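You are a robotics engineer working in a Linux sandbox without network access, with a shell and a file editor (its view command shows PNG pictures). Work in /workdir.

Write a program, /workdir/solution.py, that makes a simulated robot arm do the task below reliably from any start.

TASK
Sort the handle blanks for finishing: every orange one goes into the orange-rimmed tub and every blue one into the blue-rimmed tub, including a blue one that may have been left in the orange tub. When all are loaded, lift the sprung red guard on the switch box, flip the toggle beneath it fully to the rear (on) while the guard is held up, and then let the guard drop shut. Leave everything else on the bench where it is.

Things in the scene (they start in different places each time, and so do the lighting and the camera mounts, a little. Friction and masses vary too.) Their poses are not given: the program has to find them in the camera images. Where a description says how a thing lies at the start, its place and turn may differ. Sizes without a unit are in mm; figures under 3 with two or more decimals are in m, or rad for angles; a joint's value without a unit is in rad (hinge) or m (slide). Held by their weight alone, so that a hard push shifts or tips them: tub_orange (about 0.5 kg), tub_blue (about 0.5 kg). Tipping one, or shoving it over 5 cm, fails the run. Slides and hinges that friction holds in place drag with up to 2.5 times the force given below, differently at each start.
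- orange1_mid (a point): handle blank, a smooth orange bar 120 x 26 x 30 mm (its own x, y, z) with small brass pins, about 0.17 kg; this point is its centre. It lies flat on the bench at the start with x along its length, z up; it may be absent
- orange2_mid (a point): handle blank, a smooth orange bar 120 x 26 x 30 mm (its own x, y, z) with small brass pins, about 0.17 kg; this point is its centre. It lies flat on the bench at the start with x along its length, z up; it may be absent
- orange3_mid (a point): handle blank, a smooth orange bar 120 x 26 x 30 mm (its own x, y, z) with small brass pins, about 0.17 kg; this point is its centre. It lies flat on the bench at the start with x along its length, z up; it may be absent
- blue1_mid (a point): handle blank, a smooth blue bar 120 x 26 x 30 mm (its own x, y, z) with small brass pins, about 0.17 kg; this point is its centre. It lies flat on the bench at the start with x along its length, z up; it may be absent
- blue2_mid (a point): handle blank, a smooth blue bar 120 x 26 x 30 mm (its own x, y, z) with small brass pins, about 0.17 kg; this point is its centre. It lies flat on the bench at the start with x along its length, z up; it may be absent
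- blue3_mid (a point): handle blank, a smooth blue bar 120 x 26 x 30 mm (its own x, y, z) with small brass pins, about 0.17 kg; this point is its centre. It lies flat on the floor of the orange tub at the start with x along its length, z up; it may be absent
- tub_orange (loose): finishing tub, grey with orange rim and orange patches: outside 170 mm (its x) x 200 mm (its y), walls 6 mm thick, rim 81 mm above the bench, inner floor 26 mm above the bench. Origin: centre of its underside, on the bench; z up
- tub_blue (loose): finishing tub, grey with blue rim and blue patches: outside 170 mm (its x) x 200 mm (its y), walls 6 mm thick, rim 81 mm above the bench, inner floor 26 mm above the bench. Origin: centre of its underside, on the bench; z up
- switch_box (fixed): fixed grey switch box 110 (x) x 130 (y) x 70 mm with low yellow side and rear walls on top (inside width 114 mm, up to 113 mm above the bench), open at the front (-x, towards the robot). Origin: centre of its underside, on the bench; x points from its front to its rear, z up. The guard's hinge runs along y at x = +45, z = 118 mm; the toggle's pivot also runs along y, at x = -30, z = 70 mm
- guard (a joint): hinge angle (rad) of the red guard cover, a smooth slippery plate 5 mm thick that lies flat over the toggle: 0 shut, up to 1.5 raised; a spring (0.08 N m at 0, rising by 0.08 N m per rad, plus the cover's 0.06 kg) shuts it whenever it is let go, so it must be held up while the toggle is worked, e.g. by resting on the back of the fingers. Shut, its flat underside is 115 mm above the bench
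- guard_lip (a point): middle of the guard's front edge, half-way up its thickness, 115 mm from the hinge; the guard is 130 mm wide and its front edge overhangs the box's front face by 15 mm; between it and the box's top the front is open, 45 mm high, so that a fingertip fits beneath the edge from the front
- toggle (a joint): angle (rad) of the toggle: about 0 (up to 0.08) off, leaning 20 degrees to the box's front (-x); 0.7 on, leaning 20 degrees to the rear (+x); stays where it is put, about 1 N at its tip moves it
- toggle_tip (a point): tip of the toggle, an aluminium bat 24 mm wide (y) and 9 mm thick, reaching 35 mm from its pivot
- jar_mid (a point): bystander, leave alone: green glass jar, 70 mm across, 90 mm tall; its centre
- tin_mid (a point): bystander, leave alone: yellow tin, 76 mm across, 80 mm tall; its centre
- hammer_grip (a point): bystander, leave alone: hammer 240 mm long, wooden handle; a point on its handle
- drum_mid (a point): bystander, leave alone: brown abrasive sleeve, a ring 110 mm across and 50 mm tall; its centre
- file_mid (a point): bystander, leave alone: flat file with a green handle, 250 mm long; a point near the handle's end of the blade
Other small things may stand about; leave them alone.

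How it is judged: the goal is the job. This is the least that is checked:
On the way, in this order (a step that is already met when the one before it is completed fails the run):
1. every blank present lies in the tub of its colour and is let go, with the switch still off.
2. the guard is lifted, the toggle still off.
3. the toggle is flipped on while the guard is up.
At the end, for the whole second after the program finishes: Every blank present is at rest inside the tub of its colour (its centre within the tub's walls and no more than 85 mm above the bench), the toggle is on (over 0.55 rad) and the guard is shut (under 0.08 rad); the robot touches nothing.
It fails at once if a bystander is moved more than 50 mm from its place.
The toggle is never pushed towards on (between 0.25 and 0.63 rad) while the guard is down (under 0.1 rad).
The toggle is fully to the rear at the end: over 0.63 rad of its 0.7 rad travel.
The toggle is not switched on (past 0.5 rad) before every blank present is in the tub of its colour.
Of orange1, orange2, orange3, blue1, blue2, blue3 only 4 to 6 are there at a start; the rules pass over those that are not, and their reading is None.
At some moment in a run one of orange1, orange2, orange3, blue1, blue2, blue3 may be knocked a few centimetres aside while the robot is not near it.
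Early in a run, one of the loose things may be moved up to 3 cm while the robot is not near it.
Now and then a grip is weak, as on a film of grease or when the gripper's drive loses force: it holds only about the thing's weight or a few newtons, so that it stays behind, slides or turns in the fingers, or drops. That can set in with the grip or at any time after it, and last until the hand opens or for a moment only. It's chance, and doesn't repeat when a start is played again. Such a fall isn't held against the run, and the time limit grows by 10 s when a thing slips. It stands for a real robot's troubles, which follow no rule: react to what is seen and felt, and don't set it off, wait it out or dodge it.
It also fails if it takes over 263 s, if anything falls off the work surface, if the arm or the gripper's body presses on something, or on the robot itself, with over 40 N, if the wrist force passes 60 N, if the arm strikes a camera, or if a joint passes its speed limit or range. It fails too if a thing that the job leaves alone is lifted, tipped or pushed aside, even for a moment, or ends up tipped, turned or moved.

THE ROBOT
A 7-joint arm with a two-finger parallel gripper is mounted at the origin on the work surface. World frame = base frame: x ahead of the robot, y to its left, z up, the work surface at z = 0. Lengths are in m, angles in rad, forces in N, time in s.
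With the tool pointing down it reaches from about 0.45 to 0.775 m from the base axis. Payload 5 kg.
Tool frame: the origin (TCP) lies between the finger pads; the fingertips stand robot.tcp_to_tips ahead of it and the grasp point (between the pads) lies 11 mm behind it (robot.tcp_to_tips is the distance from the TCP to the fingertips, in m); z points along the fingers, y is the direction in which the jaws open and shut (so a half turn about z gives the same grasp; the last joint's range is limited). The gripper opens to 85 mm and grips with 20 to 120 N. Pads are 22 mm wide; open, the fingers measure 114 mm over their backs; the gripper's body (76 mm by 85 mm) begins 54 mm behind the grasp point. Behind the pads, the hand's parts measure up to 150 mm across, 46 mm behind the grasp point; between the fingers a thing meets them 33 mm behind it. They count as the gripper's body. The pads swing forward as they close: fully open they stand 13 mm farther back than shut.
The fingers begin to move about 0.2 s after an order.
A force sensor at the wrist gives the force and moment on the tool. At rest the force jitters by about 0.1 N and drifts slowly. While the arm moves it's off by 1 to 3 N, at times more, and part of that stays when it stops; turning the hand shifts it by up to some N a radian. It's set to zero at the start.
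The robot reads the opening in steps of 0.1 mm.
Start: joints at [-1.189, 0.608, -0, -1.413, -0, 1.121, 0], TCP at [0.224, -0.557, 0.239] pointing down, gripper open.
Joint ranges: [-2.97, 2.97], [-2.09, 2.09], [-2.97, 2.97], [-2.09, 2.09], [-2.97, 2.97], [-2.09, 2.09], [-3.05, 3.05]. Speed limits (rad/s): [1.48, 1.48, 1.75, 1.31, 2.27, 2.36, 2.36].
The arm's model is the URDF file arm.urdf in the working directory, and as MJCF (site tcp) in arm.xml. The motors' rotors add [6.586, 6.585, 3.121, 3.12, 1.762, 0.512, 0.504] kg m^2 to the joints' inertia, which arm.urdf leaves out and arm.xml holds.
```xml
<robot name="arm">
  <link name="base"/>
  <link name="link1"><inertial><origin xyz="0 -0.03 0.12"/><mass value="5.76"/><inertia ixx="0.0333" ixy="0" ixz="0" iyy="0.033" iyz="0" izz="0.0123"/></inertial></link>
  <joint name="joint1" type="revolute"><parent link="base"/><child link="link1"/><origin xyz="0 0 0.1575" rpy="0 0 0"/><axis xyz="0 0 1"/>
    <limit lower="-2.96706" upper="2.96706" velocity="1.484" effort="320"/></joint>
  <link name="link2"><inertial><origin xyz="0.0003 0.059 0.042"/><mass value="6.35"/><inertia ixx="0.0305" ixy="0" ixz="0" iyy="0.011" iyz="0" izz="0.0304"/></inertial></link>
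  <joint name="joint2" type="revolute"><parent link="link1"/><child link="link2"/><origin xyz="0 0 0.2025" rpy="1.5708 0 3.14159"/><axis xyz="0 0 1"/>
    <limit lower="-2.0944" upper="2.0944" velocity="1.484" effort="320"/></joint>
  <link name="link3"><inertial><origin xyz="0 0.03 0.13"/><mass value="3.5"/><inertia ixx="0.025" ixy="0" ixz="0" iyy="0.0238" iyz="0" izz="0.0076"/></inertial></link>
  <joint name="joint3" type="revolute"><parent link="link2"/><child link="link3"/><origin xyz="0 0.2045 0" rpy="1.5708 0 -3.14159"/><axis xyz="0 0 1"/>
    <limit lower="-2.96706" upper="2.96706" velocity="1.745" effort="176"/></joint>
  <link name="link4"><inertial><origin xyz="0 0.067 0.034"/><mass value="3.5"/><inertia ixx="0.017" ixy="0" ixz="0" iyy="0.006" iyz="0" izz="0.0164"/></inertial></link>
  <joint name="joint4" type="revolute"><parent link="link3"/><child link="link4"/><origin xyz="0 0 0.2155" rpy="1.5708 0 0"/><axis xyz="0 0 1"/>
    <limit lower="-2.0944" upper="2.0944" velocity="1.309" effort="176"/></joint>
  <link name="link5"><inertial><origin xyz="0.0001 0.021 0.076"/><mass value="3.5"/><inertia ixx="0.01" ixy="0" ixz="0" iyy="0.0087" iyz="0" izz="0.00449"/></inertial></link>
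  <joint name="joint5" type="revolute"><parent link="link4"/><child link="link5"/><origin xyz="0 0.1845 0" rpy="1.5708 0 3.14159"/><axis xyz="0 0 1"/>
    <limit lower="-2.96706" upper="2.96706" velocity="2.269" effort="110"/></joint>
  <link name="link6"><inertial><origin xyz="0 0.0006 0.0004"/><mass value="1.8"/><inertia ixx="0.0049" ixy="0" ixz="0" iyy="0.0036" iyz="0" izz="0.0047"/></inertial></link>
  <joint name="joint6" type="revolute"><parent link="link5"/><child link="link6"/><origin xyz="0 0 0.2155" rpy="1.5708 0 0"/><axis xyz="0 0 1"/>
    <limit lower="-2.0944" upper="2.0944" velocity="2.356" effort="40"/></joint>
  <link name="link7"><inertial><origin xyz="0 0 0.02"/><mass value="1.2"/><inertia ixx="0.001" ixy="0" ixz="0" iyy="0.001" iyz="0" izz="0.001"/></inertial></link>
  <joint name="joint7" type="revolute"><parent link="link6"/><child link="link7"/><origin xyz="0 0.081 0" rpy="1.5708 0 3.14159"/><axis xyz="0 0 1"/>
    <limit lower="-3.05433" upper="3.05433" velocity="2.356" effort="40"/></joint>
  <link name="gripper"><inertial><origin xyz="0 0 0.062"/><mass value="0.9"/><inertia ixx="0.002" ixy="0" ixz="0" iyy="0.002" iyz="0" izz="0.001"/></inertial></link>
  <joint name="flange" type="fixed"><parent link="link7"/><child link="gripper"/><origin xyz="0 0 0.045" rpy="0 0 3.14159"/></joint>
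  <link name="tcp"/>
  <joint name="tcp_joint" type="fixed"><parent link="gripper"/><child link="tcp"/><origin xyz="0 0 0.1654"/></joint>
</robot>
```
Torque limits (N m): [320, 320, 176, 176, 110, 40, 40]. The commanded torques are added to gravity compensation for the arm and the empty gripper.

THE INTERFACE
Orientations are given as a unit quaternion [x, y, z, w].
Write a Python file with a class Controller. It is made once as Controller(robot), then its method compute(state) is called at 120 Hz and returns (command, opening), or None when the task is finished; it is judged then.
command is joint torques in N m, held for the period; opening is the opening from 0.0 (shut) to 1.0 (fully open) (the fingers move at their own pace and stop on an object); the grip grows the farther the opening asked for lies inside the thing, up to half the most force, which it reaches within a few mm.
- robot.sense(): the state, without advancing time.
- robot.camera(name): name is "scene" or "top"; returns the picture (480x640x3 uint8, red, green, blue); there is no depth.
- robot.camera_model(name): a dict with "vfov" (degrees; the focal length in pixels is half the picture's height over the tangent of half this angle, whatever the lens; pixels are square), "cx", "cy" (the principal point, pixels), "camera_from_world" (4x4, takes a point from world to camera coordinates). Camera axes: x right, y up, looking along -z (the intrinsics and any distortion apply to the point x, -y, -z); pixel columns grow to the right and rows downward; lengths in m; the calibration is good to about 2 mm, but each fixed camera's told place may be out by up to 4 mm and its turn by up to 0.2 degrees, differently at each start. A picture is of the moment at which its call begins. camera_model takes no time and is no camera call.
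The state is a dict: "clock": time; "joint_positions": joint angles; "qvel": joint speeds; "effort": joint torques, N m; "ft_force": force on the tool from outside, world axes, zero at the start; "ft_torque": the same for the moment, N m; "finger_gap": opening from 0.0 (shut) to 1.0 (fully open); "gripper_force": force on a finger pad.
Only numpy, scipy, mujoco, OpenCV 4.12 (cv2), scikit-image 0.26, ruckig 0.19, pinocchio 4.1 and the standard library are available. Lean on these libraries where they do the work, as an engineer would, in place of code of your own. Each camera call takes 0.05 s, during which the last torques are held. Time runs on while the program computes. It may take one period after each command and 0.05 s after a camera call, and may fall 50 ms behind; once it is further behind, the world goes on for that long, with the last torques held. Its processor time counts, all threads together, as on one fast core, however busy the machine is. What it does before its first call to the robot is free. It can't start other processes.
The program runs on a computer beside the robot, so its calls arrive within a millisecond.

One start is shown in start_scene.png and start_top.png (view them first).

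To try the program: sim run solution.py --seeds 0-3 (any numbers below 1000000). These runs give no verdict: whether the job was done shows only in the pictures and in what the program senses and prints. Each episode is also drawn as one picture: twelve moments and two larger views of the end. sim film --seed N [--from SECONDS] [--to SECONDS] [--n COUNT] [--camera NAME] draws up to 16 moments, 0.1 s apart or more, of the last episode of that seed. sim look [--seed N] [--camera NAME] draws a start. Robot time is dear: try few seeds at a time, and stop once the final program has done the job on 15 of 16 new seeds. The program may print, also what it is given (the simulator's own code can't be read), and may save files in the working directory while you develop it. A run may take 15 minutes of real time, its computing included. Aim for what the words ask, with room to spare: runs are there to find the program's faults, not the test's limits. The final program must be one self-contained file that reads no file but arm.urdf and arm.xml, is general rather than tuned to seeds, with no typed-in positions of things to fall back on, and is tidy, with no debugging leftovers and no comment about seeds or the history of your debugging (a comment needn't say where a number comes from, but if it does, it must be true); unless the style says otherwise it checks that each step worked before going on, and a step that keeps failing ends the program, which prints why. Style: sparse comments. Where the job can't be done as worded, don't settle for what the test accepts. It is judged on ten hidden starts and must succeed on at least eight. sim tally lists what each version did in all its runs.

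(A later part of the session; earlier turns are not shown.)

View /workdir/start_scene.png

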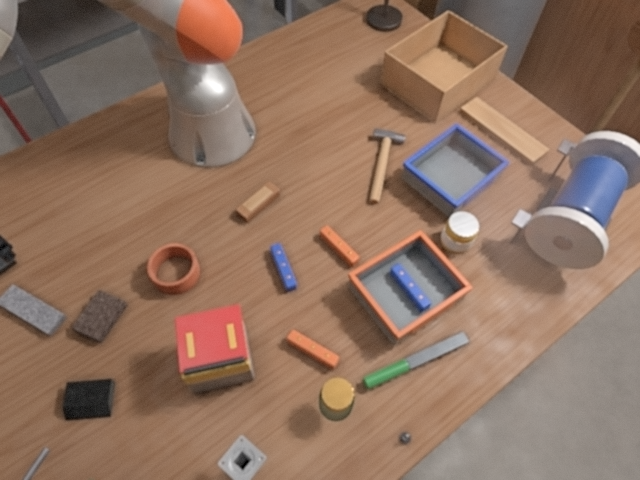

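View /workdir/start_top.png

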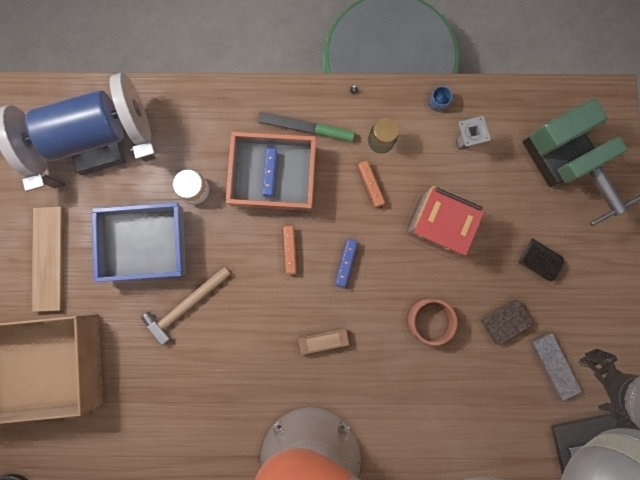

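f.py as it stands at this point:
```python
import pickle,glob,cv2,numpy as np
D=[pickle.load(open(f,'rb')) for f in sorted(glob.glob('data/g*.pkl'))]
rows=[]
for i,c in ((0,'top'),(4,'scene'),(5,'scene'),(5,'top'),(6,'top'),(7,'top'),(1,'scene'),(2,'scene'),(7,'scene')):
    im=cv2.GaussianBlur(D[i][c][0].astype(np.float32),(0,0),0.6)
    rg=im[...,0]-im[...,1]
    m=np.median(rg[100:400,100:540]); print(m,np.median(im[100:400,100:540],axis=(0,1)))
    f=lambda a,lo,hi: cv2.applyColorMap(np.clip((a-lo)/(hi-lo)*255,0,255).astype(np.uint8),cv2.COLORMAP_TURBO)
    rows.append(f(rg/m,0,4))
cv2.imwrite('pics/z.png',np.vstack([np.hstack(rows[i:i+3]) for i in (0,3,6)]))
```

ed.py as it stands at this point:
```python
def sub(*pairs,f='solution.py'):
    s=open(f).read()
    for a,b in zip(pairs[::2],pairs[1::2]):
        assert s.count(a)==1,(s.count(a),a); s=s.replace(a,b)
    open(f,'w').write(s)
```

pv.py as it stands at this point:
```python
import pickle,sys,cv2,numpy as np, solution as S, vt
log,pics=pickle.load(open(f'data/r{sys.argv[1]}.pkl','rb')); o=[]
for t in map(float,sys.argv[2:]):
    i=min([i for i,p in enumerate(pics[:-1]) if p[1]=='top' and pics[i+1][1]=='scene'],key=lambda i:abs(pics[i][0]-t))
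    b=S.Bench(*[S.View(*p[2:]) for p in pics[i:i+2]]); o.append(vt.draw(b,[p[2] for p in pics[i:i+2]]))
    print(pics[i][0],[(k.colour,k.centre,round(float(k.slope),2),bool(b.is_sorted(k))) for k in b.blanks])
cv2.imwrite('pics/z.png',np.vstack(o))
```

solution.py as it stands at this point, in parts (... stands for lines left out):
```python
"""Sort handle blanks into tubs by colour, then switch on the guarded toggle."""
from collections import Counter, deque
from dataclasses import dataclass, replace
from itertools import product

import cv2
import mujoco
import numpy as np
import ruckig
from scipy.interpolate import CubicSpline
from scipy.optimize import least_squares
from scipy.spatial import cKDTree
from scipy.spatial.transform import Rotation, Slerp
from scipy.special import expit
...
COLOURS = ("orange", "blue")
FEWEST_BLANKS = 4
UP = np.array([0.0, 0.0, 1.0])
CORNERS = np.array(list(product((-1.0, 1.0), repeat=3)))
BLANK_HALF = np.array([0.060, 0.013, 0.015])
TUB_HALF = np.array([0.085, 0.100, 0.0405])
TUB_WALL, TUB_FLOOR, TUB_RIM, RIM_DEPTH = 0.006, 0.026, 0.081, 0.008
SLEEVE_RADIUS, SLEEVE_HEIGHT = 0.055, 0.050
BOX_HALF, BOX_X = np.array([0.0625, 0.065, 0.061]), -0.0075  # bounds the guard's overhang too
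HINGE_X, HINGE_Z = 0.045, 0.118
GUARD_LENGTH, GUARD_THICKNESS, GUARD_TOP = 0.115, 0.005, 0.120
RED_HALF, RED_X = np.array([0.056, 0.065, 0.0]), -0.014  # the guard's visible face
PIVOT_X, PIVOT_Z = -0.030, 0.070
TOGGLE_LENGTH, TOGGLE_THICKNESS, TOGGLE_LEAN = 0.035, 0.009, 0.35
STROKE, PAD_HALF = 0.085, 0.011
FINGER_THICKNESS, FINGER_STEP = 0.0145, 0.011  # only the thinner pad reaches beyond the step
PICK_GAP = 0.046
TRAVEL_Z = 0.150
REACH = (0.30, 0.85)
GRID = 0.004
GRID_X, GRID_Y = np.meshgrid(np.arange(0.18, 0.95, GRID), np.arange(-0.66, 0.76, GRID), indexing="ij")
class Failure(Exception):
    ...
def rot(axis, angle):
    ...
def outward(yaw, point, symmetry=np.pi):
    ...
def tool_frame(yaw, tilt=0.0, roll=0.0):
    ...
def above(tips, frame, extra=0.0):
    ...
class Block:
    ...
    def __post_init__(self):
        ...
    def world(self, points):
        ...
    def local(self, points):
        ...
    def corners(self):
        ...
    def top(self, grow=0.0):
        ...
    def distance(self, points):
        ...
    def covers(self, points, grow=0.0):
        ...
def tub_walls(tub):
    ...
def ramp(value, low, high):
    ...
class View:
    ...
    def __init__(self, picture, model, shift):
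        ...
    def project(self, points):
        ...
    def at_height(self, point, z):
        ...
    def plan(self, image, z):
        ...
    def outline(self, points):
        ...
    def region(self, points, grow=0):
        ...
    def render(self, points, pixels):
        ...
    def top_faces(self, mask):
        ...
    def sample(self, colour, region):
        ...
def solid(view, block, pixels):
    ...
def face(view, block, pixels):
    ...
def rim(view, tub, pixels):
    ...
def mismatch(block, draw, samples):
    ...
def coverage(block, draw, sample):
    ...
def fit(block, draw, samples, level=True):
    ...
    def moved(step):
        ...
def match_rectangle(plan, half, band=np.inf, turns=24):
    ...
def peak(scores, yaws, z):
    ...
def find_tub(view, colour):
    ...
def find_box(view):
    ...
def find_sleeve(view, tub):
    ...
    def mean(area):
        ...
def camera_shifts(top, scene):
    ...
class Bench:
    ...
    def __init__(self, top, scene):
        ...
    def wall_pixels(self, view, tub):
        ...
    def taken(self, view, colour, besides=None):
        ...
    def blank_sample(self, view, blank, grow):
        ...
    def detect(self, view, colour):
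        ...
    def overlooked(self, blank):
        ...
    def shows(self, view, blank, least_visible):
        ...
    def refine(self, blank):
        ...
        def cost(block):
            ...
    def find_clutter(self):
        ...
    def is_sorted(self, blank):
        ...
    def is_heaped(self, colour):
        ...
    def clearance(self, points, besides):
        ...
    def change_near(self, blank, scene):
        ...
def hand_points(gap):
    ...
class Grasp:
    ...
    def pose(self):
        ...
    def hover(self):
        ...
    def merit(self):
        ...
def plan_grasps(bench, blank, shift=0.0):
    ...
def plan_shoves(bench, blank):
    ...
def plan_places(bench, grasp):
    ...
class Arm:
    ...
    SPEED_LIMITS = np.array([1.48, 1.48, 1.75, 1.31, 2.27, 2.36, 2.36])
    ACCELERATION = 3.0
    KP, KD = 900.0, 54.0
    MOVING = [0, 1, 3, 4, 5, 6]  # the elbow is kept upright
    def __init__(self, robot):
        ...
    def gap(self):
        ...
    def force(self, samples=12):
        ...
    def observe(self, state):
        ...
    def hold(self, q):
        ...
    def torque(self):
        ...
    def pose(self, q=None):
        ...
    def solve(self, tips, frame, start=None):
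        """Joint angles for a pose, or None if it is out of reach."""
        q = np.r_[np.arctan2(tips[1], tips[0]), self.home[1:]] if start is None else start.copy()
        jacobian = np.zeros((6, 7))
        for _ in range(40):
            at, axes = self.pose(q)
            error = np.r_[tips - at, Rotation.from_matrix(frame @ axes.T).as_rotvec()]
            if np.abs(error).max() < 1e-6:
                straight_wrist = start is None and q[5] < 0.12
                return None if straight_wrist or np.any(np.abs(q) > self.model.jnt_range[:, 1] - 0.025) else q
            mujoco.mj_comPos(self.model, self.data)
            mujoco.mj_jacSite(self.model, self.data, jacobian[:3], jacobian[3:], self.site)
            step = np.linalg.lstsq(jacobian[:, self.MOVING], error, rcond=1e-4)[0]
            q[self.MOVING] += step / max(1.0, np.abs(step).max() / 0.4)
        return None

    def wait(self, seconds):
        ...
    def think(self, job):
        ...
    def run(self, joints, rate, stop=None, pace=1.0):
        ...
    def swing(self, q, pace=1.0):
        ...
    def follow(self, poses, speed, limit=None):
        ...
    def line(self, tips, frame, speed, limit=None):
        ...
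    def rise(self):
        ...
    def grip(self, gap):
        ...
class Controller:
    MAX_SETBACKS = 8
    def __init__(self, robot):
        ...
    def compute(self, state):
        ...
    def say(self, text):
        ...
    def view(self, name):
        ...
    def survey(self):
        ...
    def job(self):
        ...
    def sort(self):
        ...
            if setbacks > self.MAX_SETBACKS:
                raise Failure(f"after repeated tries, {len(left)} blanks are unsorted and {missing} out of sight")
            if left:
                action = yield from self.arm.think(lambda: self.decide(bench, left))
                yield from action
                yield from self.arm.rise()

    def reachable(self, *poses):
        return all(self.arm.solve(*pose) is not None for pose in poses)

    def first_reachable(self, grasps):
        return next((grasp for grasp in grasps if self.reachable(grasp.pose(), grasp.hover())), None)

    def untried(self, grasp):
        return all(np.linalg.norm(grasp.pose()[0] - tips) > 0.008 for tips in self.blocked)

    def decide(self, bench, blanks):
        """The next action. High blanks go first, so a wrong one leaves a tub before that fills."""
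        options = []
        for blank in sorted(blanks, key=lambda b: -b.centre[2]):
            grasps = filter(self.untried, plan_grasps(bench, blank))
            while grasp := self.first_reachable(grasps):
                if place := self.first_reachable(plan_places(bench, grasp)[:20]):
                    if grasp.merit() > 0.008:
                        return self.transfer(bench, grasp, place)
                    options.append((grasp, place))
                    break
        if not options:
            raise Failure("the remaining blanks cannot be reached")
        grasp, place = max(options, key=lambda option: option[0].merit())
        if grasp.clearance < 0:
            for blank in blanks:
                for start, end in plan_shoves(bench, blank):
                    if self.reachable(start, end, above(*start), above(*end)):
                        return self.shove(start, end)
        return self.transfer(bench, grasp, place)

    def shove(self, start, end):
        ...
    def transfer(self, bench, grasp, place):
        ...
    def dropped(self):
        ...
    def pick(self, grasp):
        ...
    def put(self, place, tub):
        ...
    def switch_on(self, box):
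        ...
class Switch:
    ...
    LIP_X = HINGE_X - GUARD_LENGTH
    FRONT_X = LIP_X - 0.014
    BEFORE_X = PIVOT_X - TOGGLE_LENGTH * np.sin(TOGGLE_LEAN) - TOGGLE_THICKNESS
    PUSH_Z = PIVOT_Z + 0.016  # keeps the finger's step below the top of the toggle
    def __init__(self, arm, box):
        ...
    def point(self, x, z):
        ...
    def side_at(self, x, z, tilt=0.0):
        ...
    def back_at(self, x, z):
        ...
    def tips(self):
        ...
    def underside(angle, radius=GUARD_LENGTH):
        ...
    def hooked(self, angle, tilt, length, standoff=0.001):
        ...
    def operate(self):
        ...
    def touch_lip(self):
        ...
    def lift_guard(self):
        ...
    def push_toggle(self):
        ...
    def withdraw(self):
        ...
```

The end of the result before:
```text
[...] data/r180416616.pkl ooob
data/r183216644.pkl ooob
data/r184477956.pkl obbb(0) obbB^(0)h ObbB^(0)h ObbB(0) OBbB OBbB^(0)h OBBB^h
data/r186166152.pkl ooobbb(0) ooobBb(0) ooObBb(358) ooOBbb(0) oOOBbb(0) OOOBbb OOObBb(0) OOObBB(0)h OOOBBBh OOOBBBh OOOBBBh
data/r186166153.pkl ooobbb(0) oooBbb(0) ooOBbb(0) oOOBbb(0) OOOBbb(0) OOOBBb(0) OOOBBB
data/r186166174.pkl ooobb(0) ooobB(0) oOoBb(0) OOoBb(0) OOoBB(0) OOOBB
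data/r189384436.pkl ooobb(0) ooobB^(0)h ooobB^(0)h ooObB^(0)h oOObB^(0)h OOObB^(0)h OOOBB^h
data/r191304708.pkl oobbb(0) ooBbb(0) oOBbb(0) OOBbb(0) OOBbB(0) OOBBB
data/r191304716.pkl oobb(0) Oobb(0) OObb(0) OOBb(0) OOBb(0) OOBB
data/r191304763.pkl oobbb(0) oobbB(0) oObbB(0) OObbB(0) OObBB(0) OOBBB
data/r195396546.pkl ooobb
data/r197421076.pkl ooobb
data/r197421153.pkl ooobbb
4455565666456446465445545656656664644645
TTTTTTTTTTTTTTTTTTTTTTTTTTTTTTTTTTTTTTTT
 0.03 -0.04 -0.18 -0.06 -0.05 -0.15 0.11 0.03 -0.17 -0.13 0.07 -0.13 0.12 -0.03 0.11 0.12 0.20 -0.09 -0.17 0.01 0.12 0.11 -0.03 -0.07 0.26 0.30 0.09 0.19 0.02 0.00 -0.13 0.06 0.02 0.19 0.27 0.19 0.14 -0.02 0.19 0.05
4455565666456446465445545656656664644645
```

```bash
cd /workdir; cat > ends.py <<'E'
import cv2,numpy as np,sys,re
fs=re.findall(r'/workdir/pics/film\S+',open(sys.argv[1]).read()); o=[]
for f in fs:
    im=cv2.imread(f); e=im[715:1035,40:540].copy(); cv2.putText(e,f.split('_')[-1][:-4],(5,18),0,.6,(0,255,255),2); o.append(e)
while len(o)%4:o.append(0*o[0])
cv2.imwrite('pics/z.png',np.vstack([np.hstack(o[i:i+4]) for i in range(0,len(o),4)]))
E
sim run solution.py --seeds 200-207 > o1.txt; grep -v drawn o1.txt | sed 's/(forces.*limit)//'; python ends.py o1.txt
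```

View /workdir/pics/z.png

```text
seed 200: ran (42.27 s, 4.78 s of it while the program computed)
  peaks : {'wrist_N': 14.32, 'joint_speed': 0.75}
  printed:
      41.0 s  giving up: a path leaves the arm's reach
seed 201: ran (113.18 s, 8.69 s of it while the program computed)
  peaks : {'wrist_N': 14.05, 'joint_speed': 0.75}
  printed:
      45.7 s  the blank slipped while being lifted
      84.8 s  seen in their tubs: 3 of 3 orange, 1 of 1 blue
     111.9 s  done: blanks sorted, toggle on, guard shut
seed 202: ran (76.93 s, 8.41 s of it while the program computed)
  peaks : {'wrist_N': 12.88, 'joint_speed': 0.75}
  printed:
      75.6 s  giving up: a path leaves the arm's reach
seed 203: ran (136.79 s, 11.28 s of it while the program computed)
  peaks : {'wrist_N': 19.83, 'joint_speed': 0.75}
  printed:
     108.4 s  seen in their tubs: 3 of 3 orange, 3 of 3 blue
     135.5 s  done: blanks sorted, toggle on, guard shut
seed 204: ran (120.67 s, 9.47 s of it while the program computed)
  peaks : {'wrist_N': 13.7, 'joint_speed': 0.75}
  printed:
      92.8 s  seen in their tubs: 3 of 3 orange, 2 of 2 blue
     119.4 s  done: blanks sorted, toggle on, guard shut
seed 205: ran (103.42 s, 7.38 s of it while the program computed)
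  peaks : {'wrist_N': 16.65, 'joint_speed': 0.75}
  printed:
      75.2 s  seen in their tubs: 3 of 3 orange, 1 of 1 blue
     102.1 s  done: blanks sorted, toggle on, guard shut
seed 206: ran (139.56 s, 11.48 s of it while the program computed)
  peaks : {'wrist_N': 13.66, 'joint_speed': 0.75}
  printed:
     111.1 s  seen in their tubs: 3 of 3 orange, 3 of 3 blue
     138.3 s  done: blanks sorted, toggle on, guard shut
seed 207: ran (102.05 s, 7.25 s of it while the program computed)
  peaks : {'wrist_N': 15.2, 'joint_speed': 0.75}
  printed:
      73.8 s  seen in their tubs: 1 of 1 orange, 3 of 3 blue
     100.8 s  done: blanks sorted, toggle on, guard shut
8 run
```

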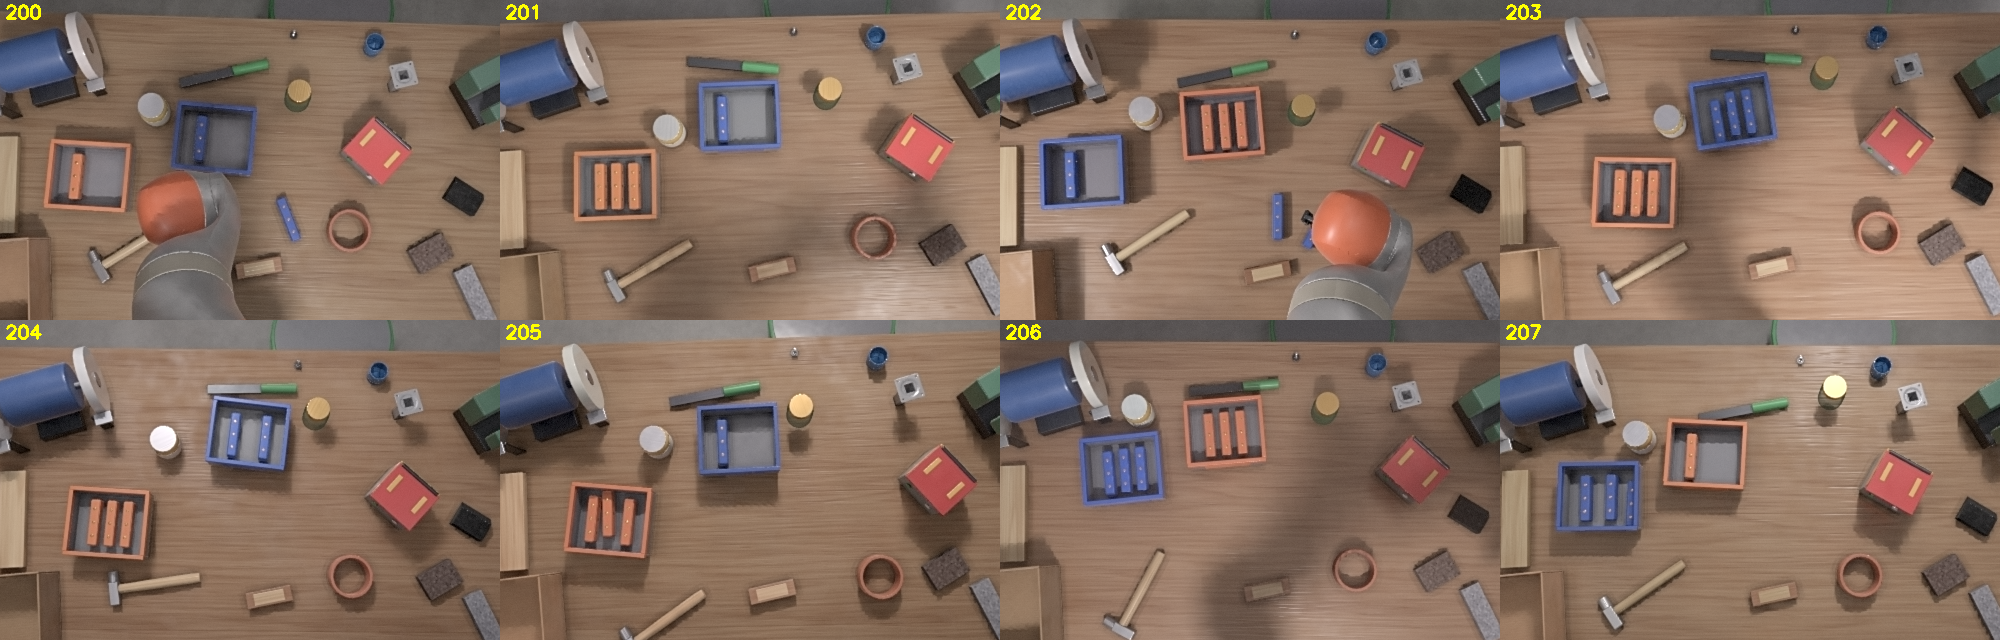

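```bash
cd /workdir; cat > kin.py <<'E'
import numpy as np, solution as S, vt
from itertools import product
c=S.Controller(vt.R()); a=c.arm; worst=[0]
def run(s,j,rate,stop=None,pace=1):
    if len(j)>2: worst[0]=max(worst[0],np.abs(np.diff(j,axis=0)).max())
    s.hold(j[-1]); s.state={'joint_positions':s.q,'clock':0}; return False; yield
S.Arm.run=run; S.Arm.wait=lambda s,t:iter(())
rng=np.random.default_rng(0); bad=n=0
for _ in range(1500):
    r=rng.choice([rng.uniform(.3,.55),rng.uniform(.7,.85)]); b=rng.uniform(-.6,.9)
    g=S.Grasp(S.Block('b',np.array([r*np.cos(b),r*np.sin(b),.015]),b+rng.uniform(-1.5,1.5),S.BLANK_HALF),np.array([rng.uniform(-.048,.048),0,-.004]),rng.choice([0,0,.25,-.25,.5,-.5]),rng.choice([0,0,.3,-.15]),.046)
    if c.first_reachable([g]):
        n+=1
        try:
            list(a.swing(a.solve(*g.hover()))); list(a.line(*g.pose(),1)); list(a.line(*g.hover(),1))
        except S.Failure: bad+=1
print('grasps',n,'bad',bad,'step',worst)
for r,y in product((.57,.59,.62,.66,.72,.77),(-.4,-.2,0,.01,.2,.4)):
    worst[0]=0; sw=S.Switch(a,S.Block('r',np.array([r*np.cos(.6),-r*np.sin(.6),.061]),-.6+y,S.BOX_HALF)); a.hold(a.home); out=[]
    try:
        def go():
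            for f in (sw.touch_lip,sw.lift_guard,sw.push_toggle,sw.withdraw): out.append((yield from f()))
        list(go())
        if out[1] or worst[0]>.21: print(r,y,out[1],worst)
    except S.Failure as e: print(r,y,e,len(out))
E
python kin.py; python - <<'E'
from ed import sub
sub('''                straight_wrist = start is None and q[5] < 0.12
                return None if straight_wrist or np.any(np.abs(q) > self.model.jnt_range[:, 1] - 0.025) else q''','''                # A pose to plan with needs more margin than one along a path, and a wrist that is not straight.
                margin = np.min(self.model.jnt_range[:, 1] - np.abs(q))
                usable = margin > 0.035 and q[5] > 0.12 if start is None else margin > 0.015
                return q if usable else None''',
'''    def reachable(self, *poses):
        return all(self.arm.solve(*pose) is not None for pose in poses)''','''    def reachable(self, *poses):
        """Whether the arm can move straight from each pose to the next without turning the hand."""
        return all(self.arm.solve(tips, frame) is not None
                   for (start, frame), (end, _) in pairwise(poses) for tips in np.linspace(start, end, 5))''',
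'import product','import pairwise, product','self.reachable(start, end, above(*start), above(*end))','self.reachable(above(*start), start, end, above(*end))')
E
echo after; python kin.py
```

```text
grasps 914 bad 14 step [np.float64(0.29610341256070516)]
after
grasps 889 bad 0 step [np.float64(0.29610341256070516)]
```

```bash
cd /workdir; sim run solution.py --seeds 200,202,300,301,302,303,304,305 > o2.txt; grep -v drawn o2.txt | sed 's/(forces.*limit)//'; python ends.py o2.txt
```

View /workdir/pics/z.png

```text
seed 200: ran (102.19 s, 7.39 s of it while the program computed)
  peaks : {'wrist_N': 17.28, 'joint_speed': 0.75}
  printed:
      74.0 s  seen in their tubs: 2 of 2 orange, 2 of 2 blue
     100.9 s  done: blanks sorted, toggle on, guard shut
seed 202: ran (138.1 s, 11.72 s of it while the program computed)
  peaks : {'wrist_N': 20.79, 'joint_speed': 0.75}
  printed:
     110.2 s  seen in their tubs: 3 of 3 orange, 3 of 3 blue
     136.8 s  done: blanks sorted, toggle on, guard shut
seed 300: ran (146.53 s, 12.81 s of it while the program computed)
  peaks : {'wrist_N': 15.92, 'joint_speed': 0.75}
  printed:
       5.7 s  a blank seems to have moved; looking again
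     118.0 s  seen in their tubs: 3 of 3 orange, 3 of 3 blue
     145.2 s  done: blanks sorted, toggle on, guard shut
seed 301: ran (130.0 s, 11.0 s of it while the program computed)
  peaks : {'wrist_N': 15.45, 'joint_speed': 0.75}
  printed:
      63.1 s  the blank slipped while being lifted
     102.2 s  seen in their tubs: 2 of 2 orange, 3 of 3 blue
     128.7 s  done: blanks sorted, toggle on, guard shut
seed 302: ran (149.73 s, 13.04 s of it while the program computed)
  peaks : {'wrist_N': 16.47, 'joint_speed': 0.75}
  printed:
      83.3 s  the blank slipped while being lifted
     122.0 s  seen in their tubs: 3 of 3 orange, 3 of 3 blue
     148.4 s  done: blanks sorted, toggle on, guard shut
seed 303: ran (139.45 s, 11.37 s of it while the program computed)
  peaks : {'wrist_N': 15.99, 'joint_speed': 0.75}
  printed:
     111.5 s  seen in their tubs: 3 of 3 orange, 3 of 3 blue
     138.2 s  done: blanks sorted, toggle on, guard shut
seed 304: ran (102.28 s, 7.74 s of it while the program computed)
  peaks : {'wrist_N': 13.95, 'joint_speed': 0.75}
  printed:
      73.9 s  seen in their tubs: 2 of 2 orange, 2 of 2 blue
     101.0 s  done: blanks sorted, toggle on, guard shut
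seed 305: ran (137.37 s, 11.73 s of it while the program computed)
  peaks : {'wrist_N': 15.02, 'joint_speed': 0.75}
  printed:
     108.9 s  seen in their tubs: 3 of 3 orange, 3 of 3 blue
     136.1 s  done: blanks sorted, toggle on, guard shut
8 run
```

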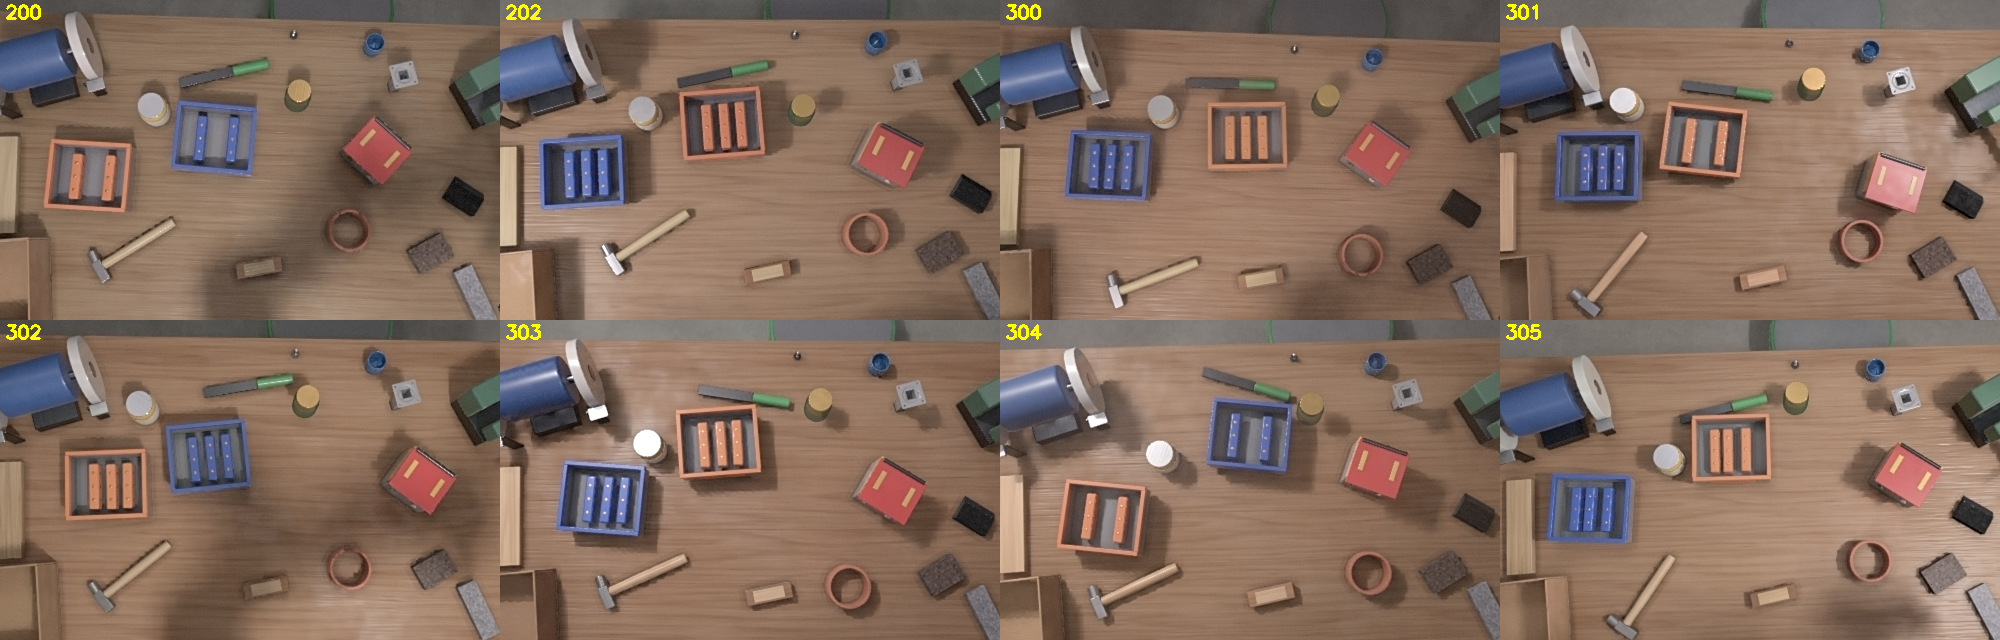

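```bash
cd /workdir; sim run solution.py --seeds 306-315 > o3.txt; grep -v drawn o3.txt | sed 's/(forces.*limit)//'; python ends.py o3.txt; sim tally | tail -4
```

View /workdir/pics/z.png

```text
seed 306: ran (101.66 s, 7.33 s of it while the program computed)
  peaks : {'wrist_N': 16.39, 'joint_speed': 0.75}
  printed:
      73.7 s  seen in their tubs: 3 of 3 orange, 1 of 1 blue
     100.4 s  done: blanks sorted, toggle on, guard shut
seed 307: ran (136.92 s, 11.43 s of it while the program computed)
  peaks : {'wrist_N': 17.14, 'joint_speed': 0.75}
  printed:
     108.6 s  seen in their tubs: 3 of 3 orange, 3 of 3 blue
     135.6 s  done: blanks sorted, toggle on, guard shut
seed 308: ran (113.64 s, 8.63 s of it while the program computed)
  peaks : {'wrist_N': 15.95, 'joint_speed': 0.75}
  printed:
      46.1 s  the blank slipped while being lifted
      85.3 s  seen in their tubs: 2 of 2 orange, 2 of 2 blue
     112.3 s  done: blanks sorted, toggle on, guard shut
seed 309: ran (137.56 s, 11.13 s of it while the program computed)
  peaks : {'wrist_N': 17.03, 'joint_speed': 0.75}
  printed:
     110.0 s  seen in their tubs: 3 of 3 orange, 3 of 3 blue
     136.3 s  done: blanks sorted, toggle on, guard shut
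seed 310: ran (101.23 s, 7.47 s of it while the program computed)
  peaks : {'wrist_N': 19.02, 'joint_speed': 0.75}
  printed:
      73.4 s  seen in their tubs: 2 of 2 orange, 2 of 2 blue
      99.9 s  done: blanks sorted, toggle on, guard shut
seed 311: ran (121.38 s, 9.47 s of it while the program computed)
  peaks : {'wrist_N': 15.99, 'joint_speed': 0.75}
  printed:
      93.4 s  seen in their tubs: 2 of 2 orange, 3 of 3 blue
     120.1 s  done: blanks sorted, toggle on, guard shut
seed 312: ran (100.26 s, 17.63 s of it while the program computed)
  peaks : {'wrist_N': 18.54, 'joint_speed': 0.75}
  printed:
      26.0 s  the fingers met something on the way down
      99.0 s  giving up: after repeated tries, 0 blanks are unsorted and 1 out of sight
seed 313: ran (100.84 s, 7.6 s of it while the program computed)
  peaks : {'wrist_N': 14.06, 'joint_speed': 0.75}
  printed:
      72.6 s  seen in their tubs: 2 of 2 orange, 2 of 2 blue
      99.5 s  done: blanks sorted, toggle on, guard shut
seed 314: ran (115.12 s, 8.68 s of it while the program computed)
  peaks : {'wrist_N': 17.62, 'joint_speed': 0.75}
  printed:
      56.7 s  pushing a hemmed-in blank clear
      86.5 s  seen in their tubs: 1 of 2 orange, 2 of 2 blue
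     113.8 s  done: blanks sorted, toggle on, guard shut
seed 315: ran (137.31 s, 11.38 s of it while the program computed)
  peaks : {'wrist_N': 15.42, 'joint_speed': 0.75}
  printed:
     109.1 s  seen in their tubs: 3 of 3 orange, 3 of 3 blue
     136.0 s  done: blanks sorted, toggle on, guard shut
10 run
version 12, sw.py: 2 runs, on seeds 14,35; peak wrist force 13 N, highest fall 0 mm, largest shift of a thing to be left alone 2 mm
version 13, solution.py: 4 runs, on seeds 100-103; peak wrist force 17 N, highest fall 0 mm, largest shift of a thing to be left alone 2 mm
version 14, solution.py: 8 runs, on seeds 200-207; peak wrist force 20 N, highest fall 3 mm, largest shift of a thing to be left alone 2 mm
version 15, solution.py as it stands: 18 runs, on seeds 200,202,300-315; peak wrist force 21 N, highest fall 7 mm, largest shift of a thing to be left alone 2 mm
```

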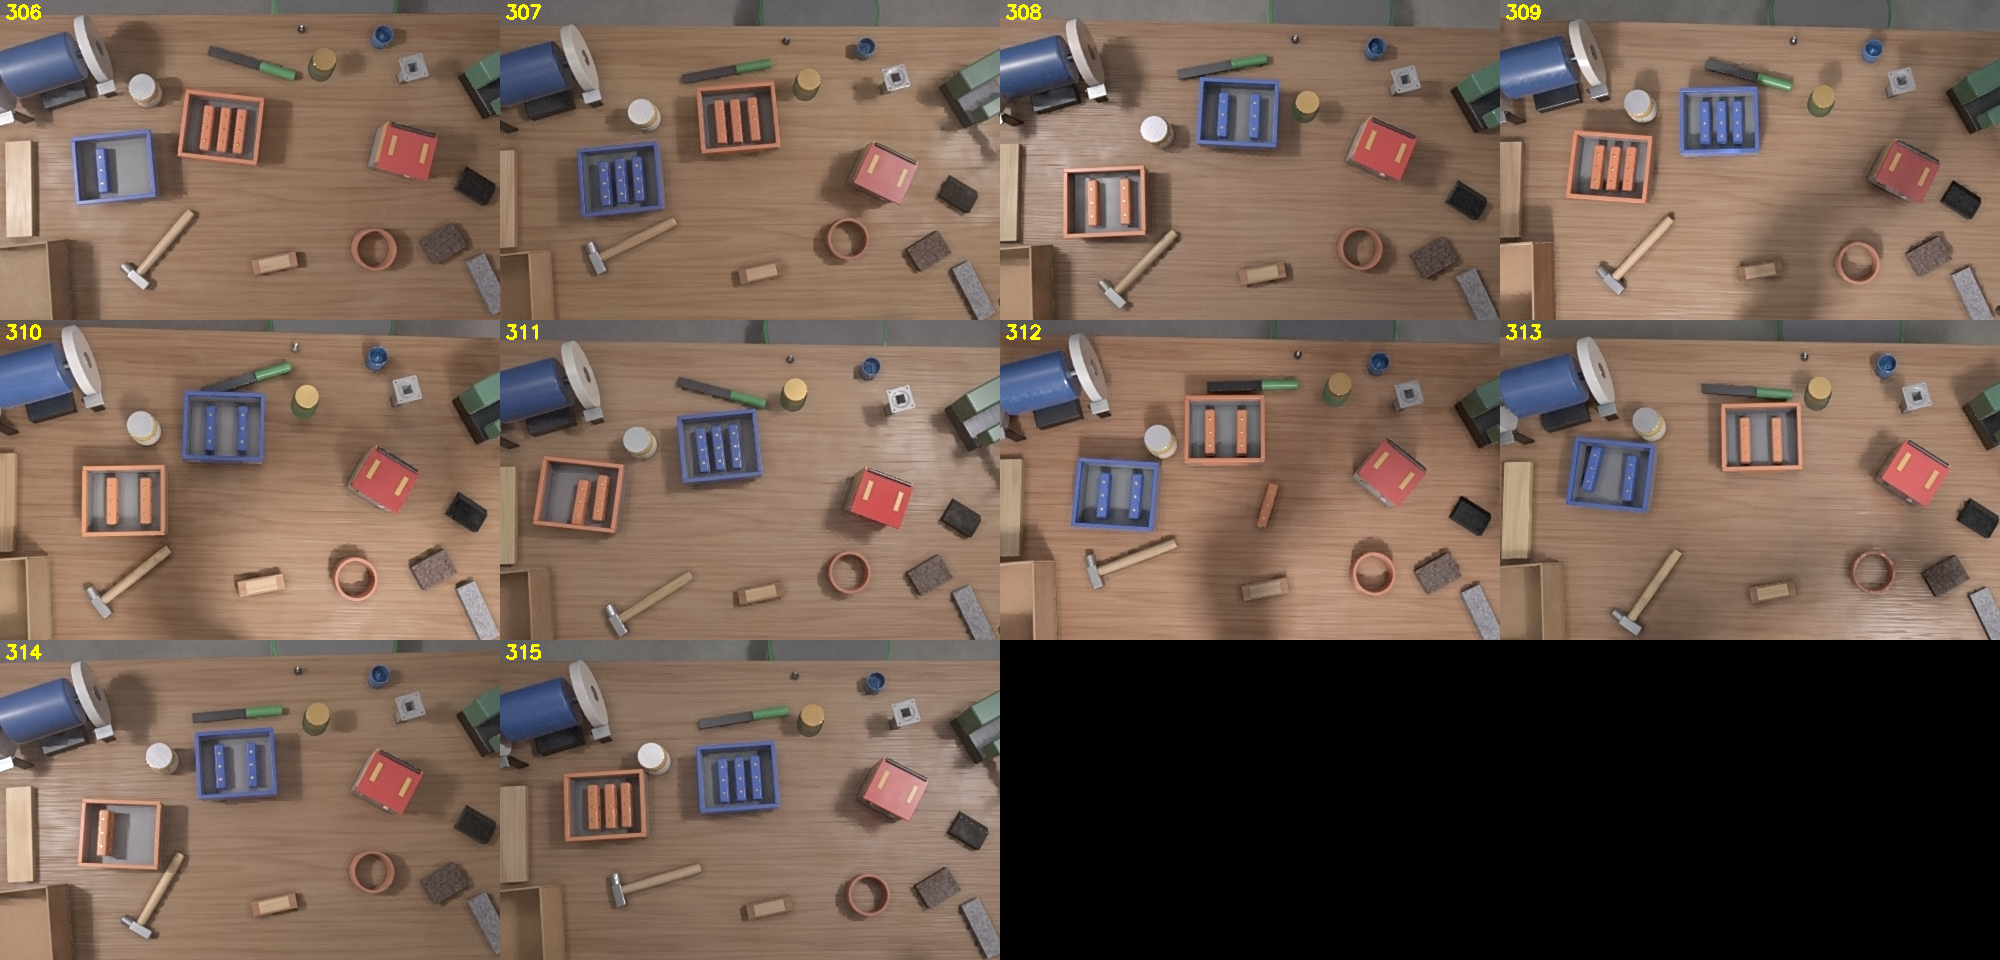

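```bash
cd /workdir; python - <<'E'
import cv2,glob,numpy as np
cv2.imwrite('pics/z.png',np.hstack([cv2.imread(glob.glob(f'pics/film_*_{s}.png')[0]) for s in (312,314)]))
E
sim look --seed 312 --camera top; python - <<'E'
import pickle,glob,cv2,numpy as np, solution as S
d=pickle.load(open(sorted(glob.glob('data/g*.pkl'))[4],'rb'))
i=max(int(f.split('_')[1][:-4]) for f in glob.glob('pics/look*')); im=cv2.imread(f'pics/look_{i}.png')[...,::-1].copy()
S.Bench.refine=lambda s,b:b
b=S.Bench(*[S.View(im,d['top'][1],np.zeros(3)) for _ in 'ab'])
for k in b.blanks: print(k.colour,k.centre.round(3),round(S.coverage(k,S.solid,b.blank_sample(b.top,k,4)),2))
E
grep -n -i "seed\|debug\|open(" solution.py
```

View /workdir/pics/z.png

```text
picture: /workdir/pics/look_45.png
orange [0.497 0.142 0.015] 0.92
orange [ 0.634 -0.221  0.015] 0.79
orange [ 0.501 -0.044  0.015] 0.65
blue [0.486 0.066 0.015] 0.85
blue [0.702 0.078 0.041] 0.97
```

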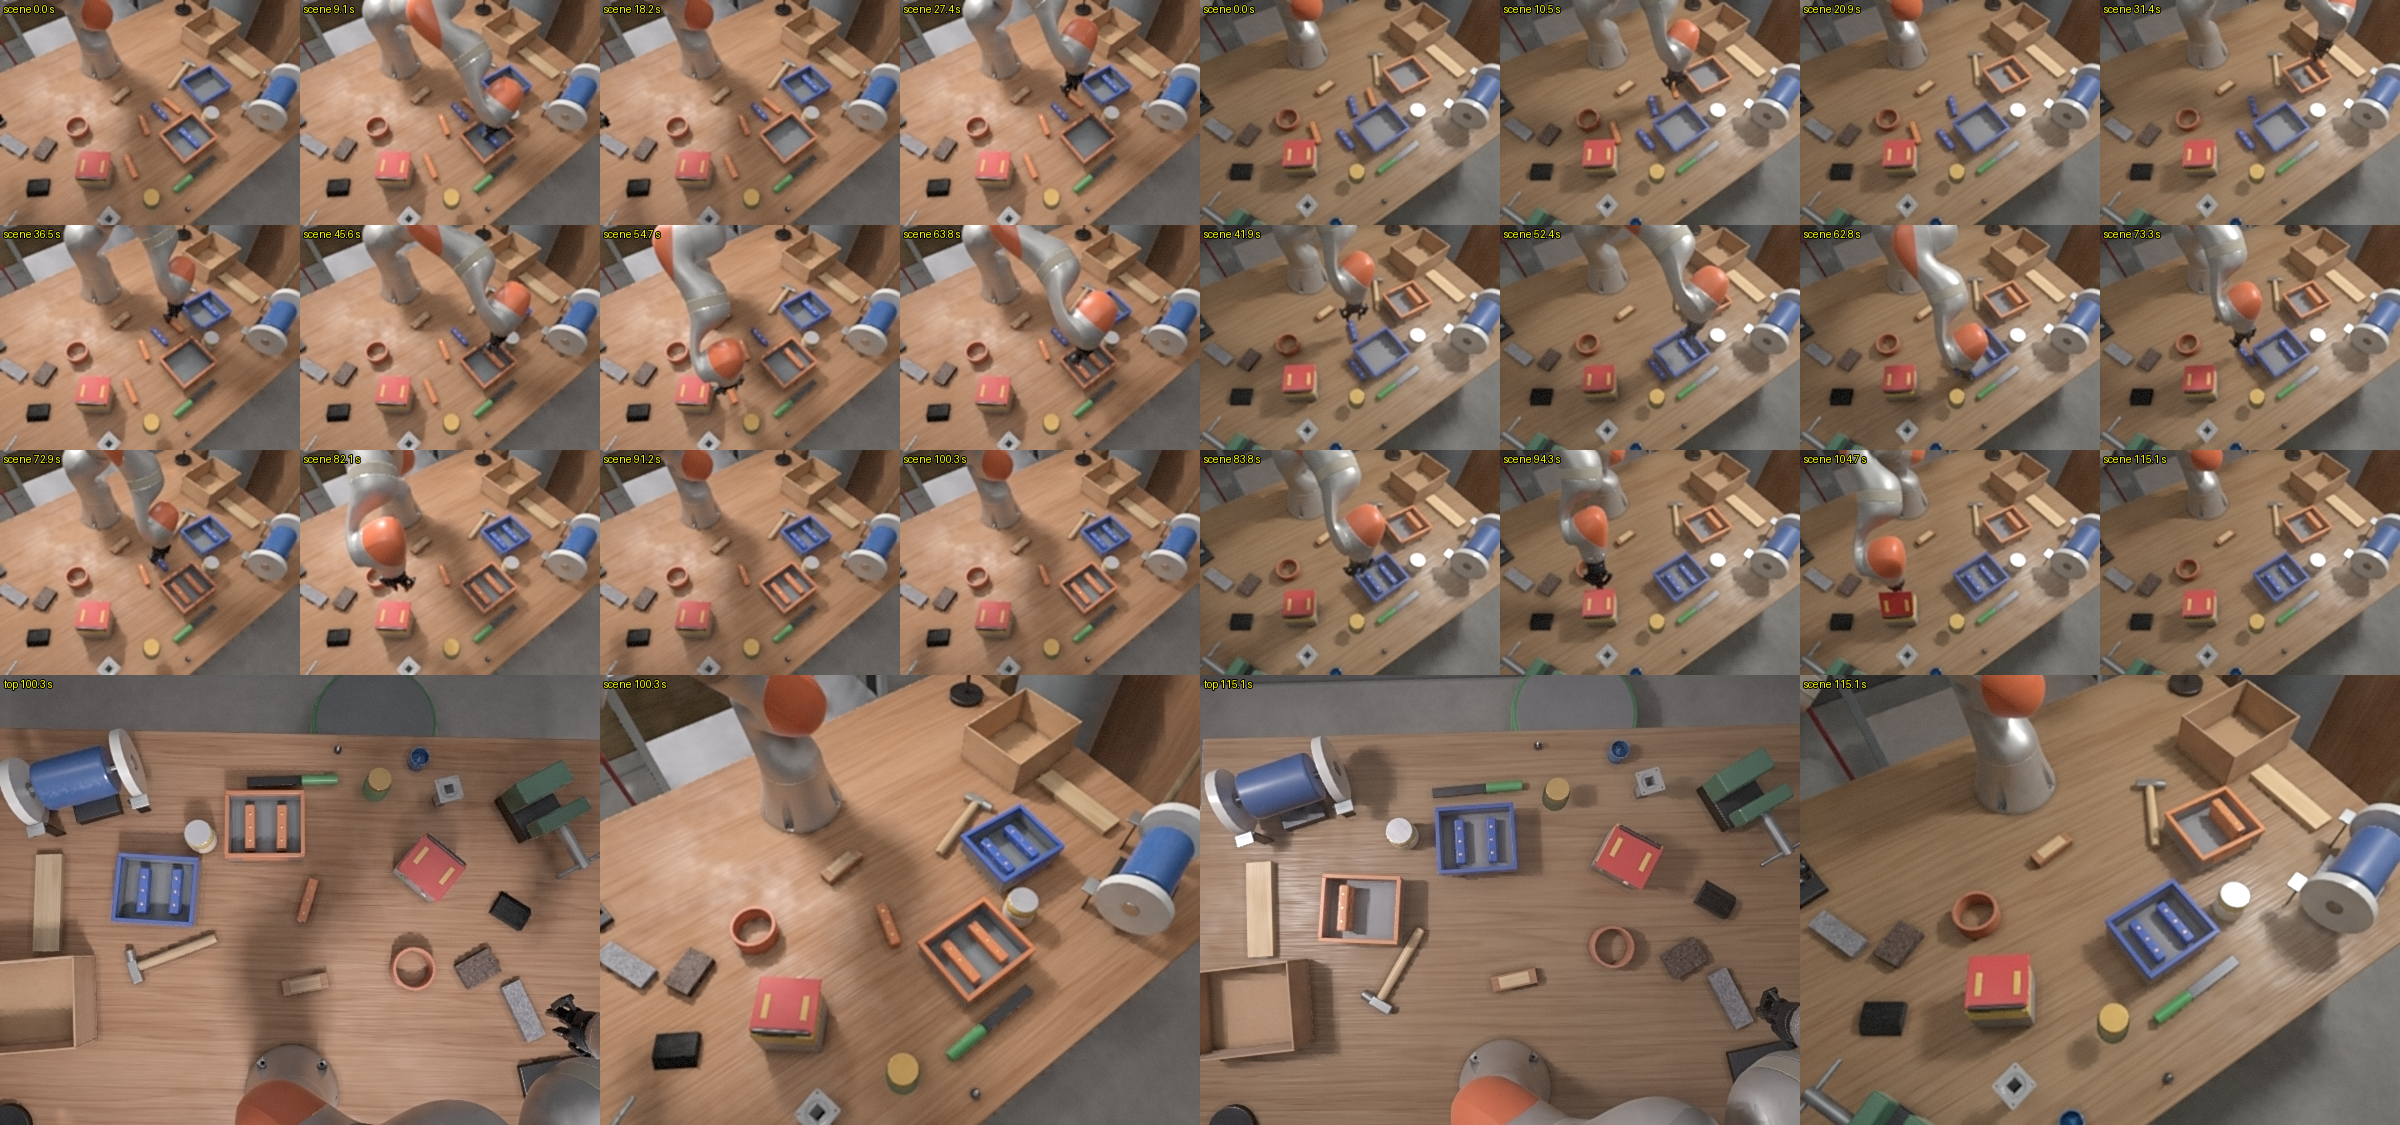

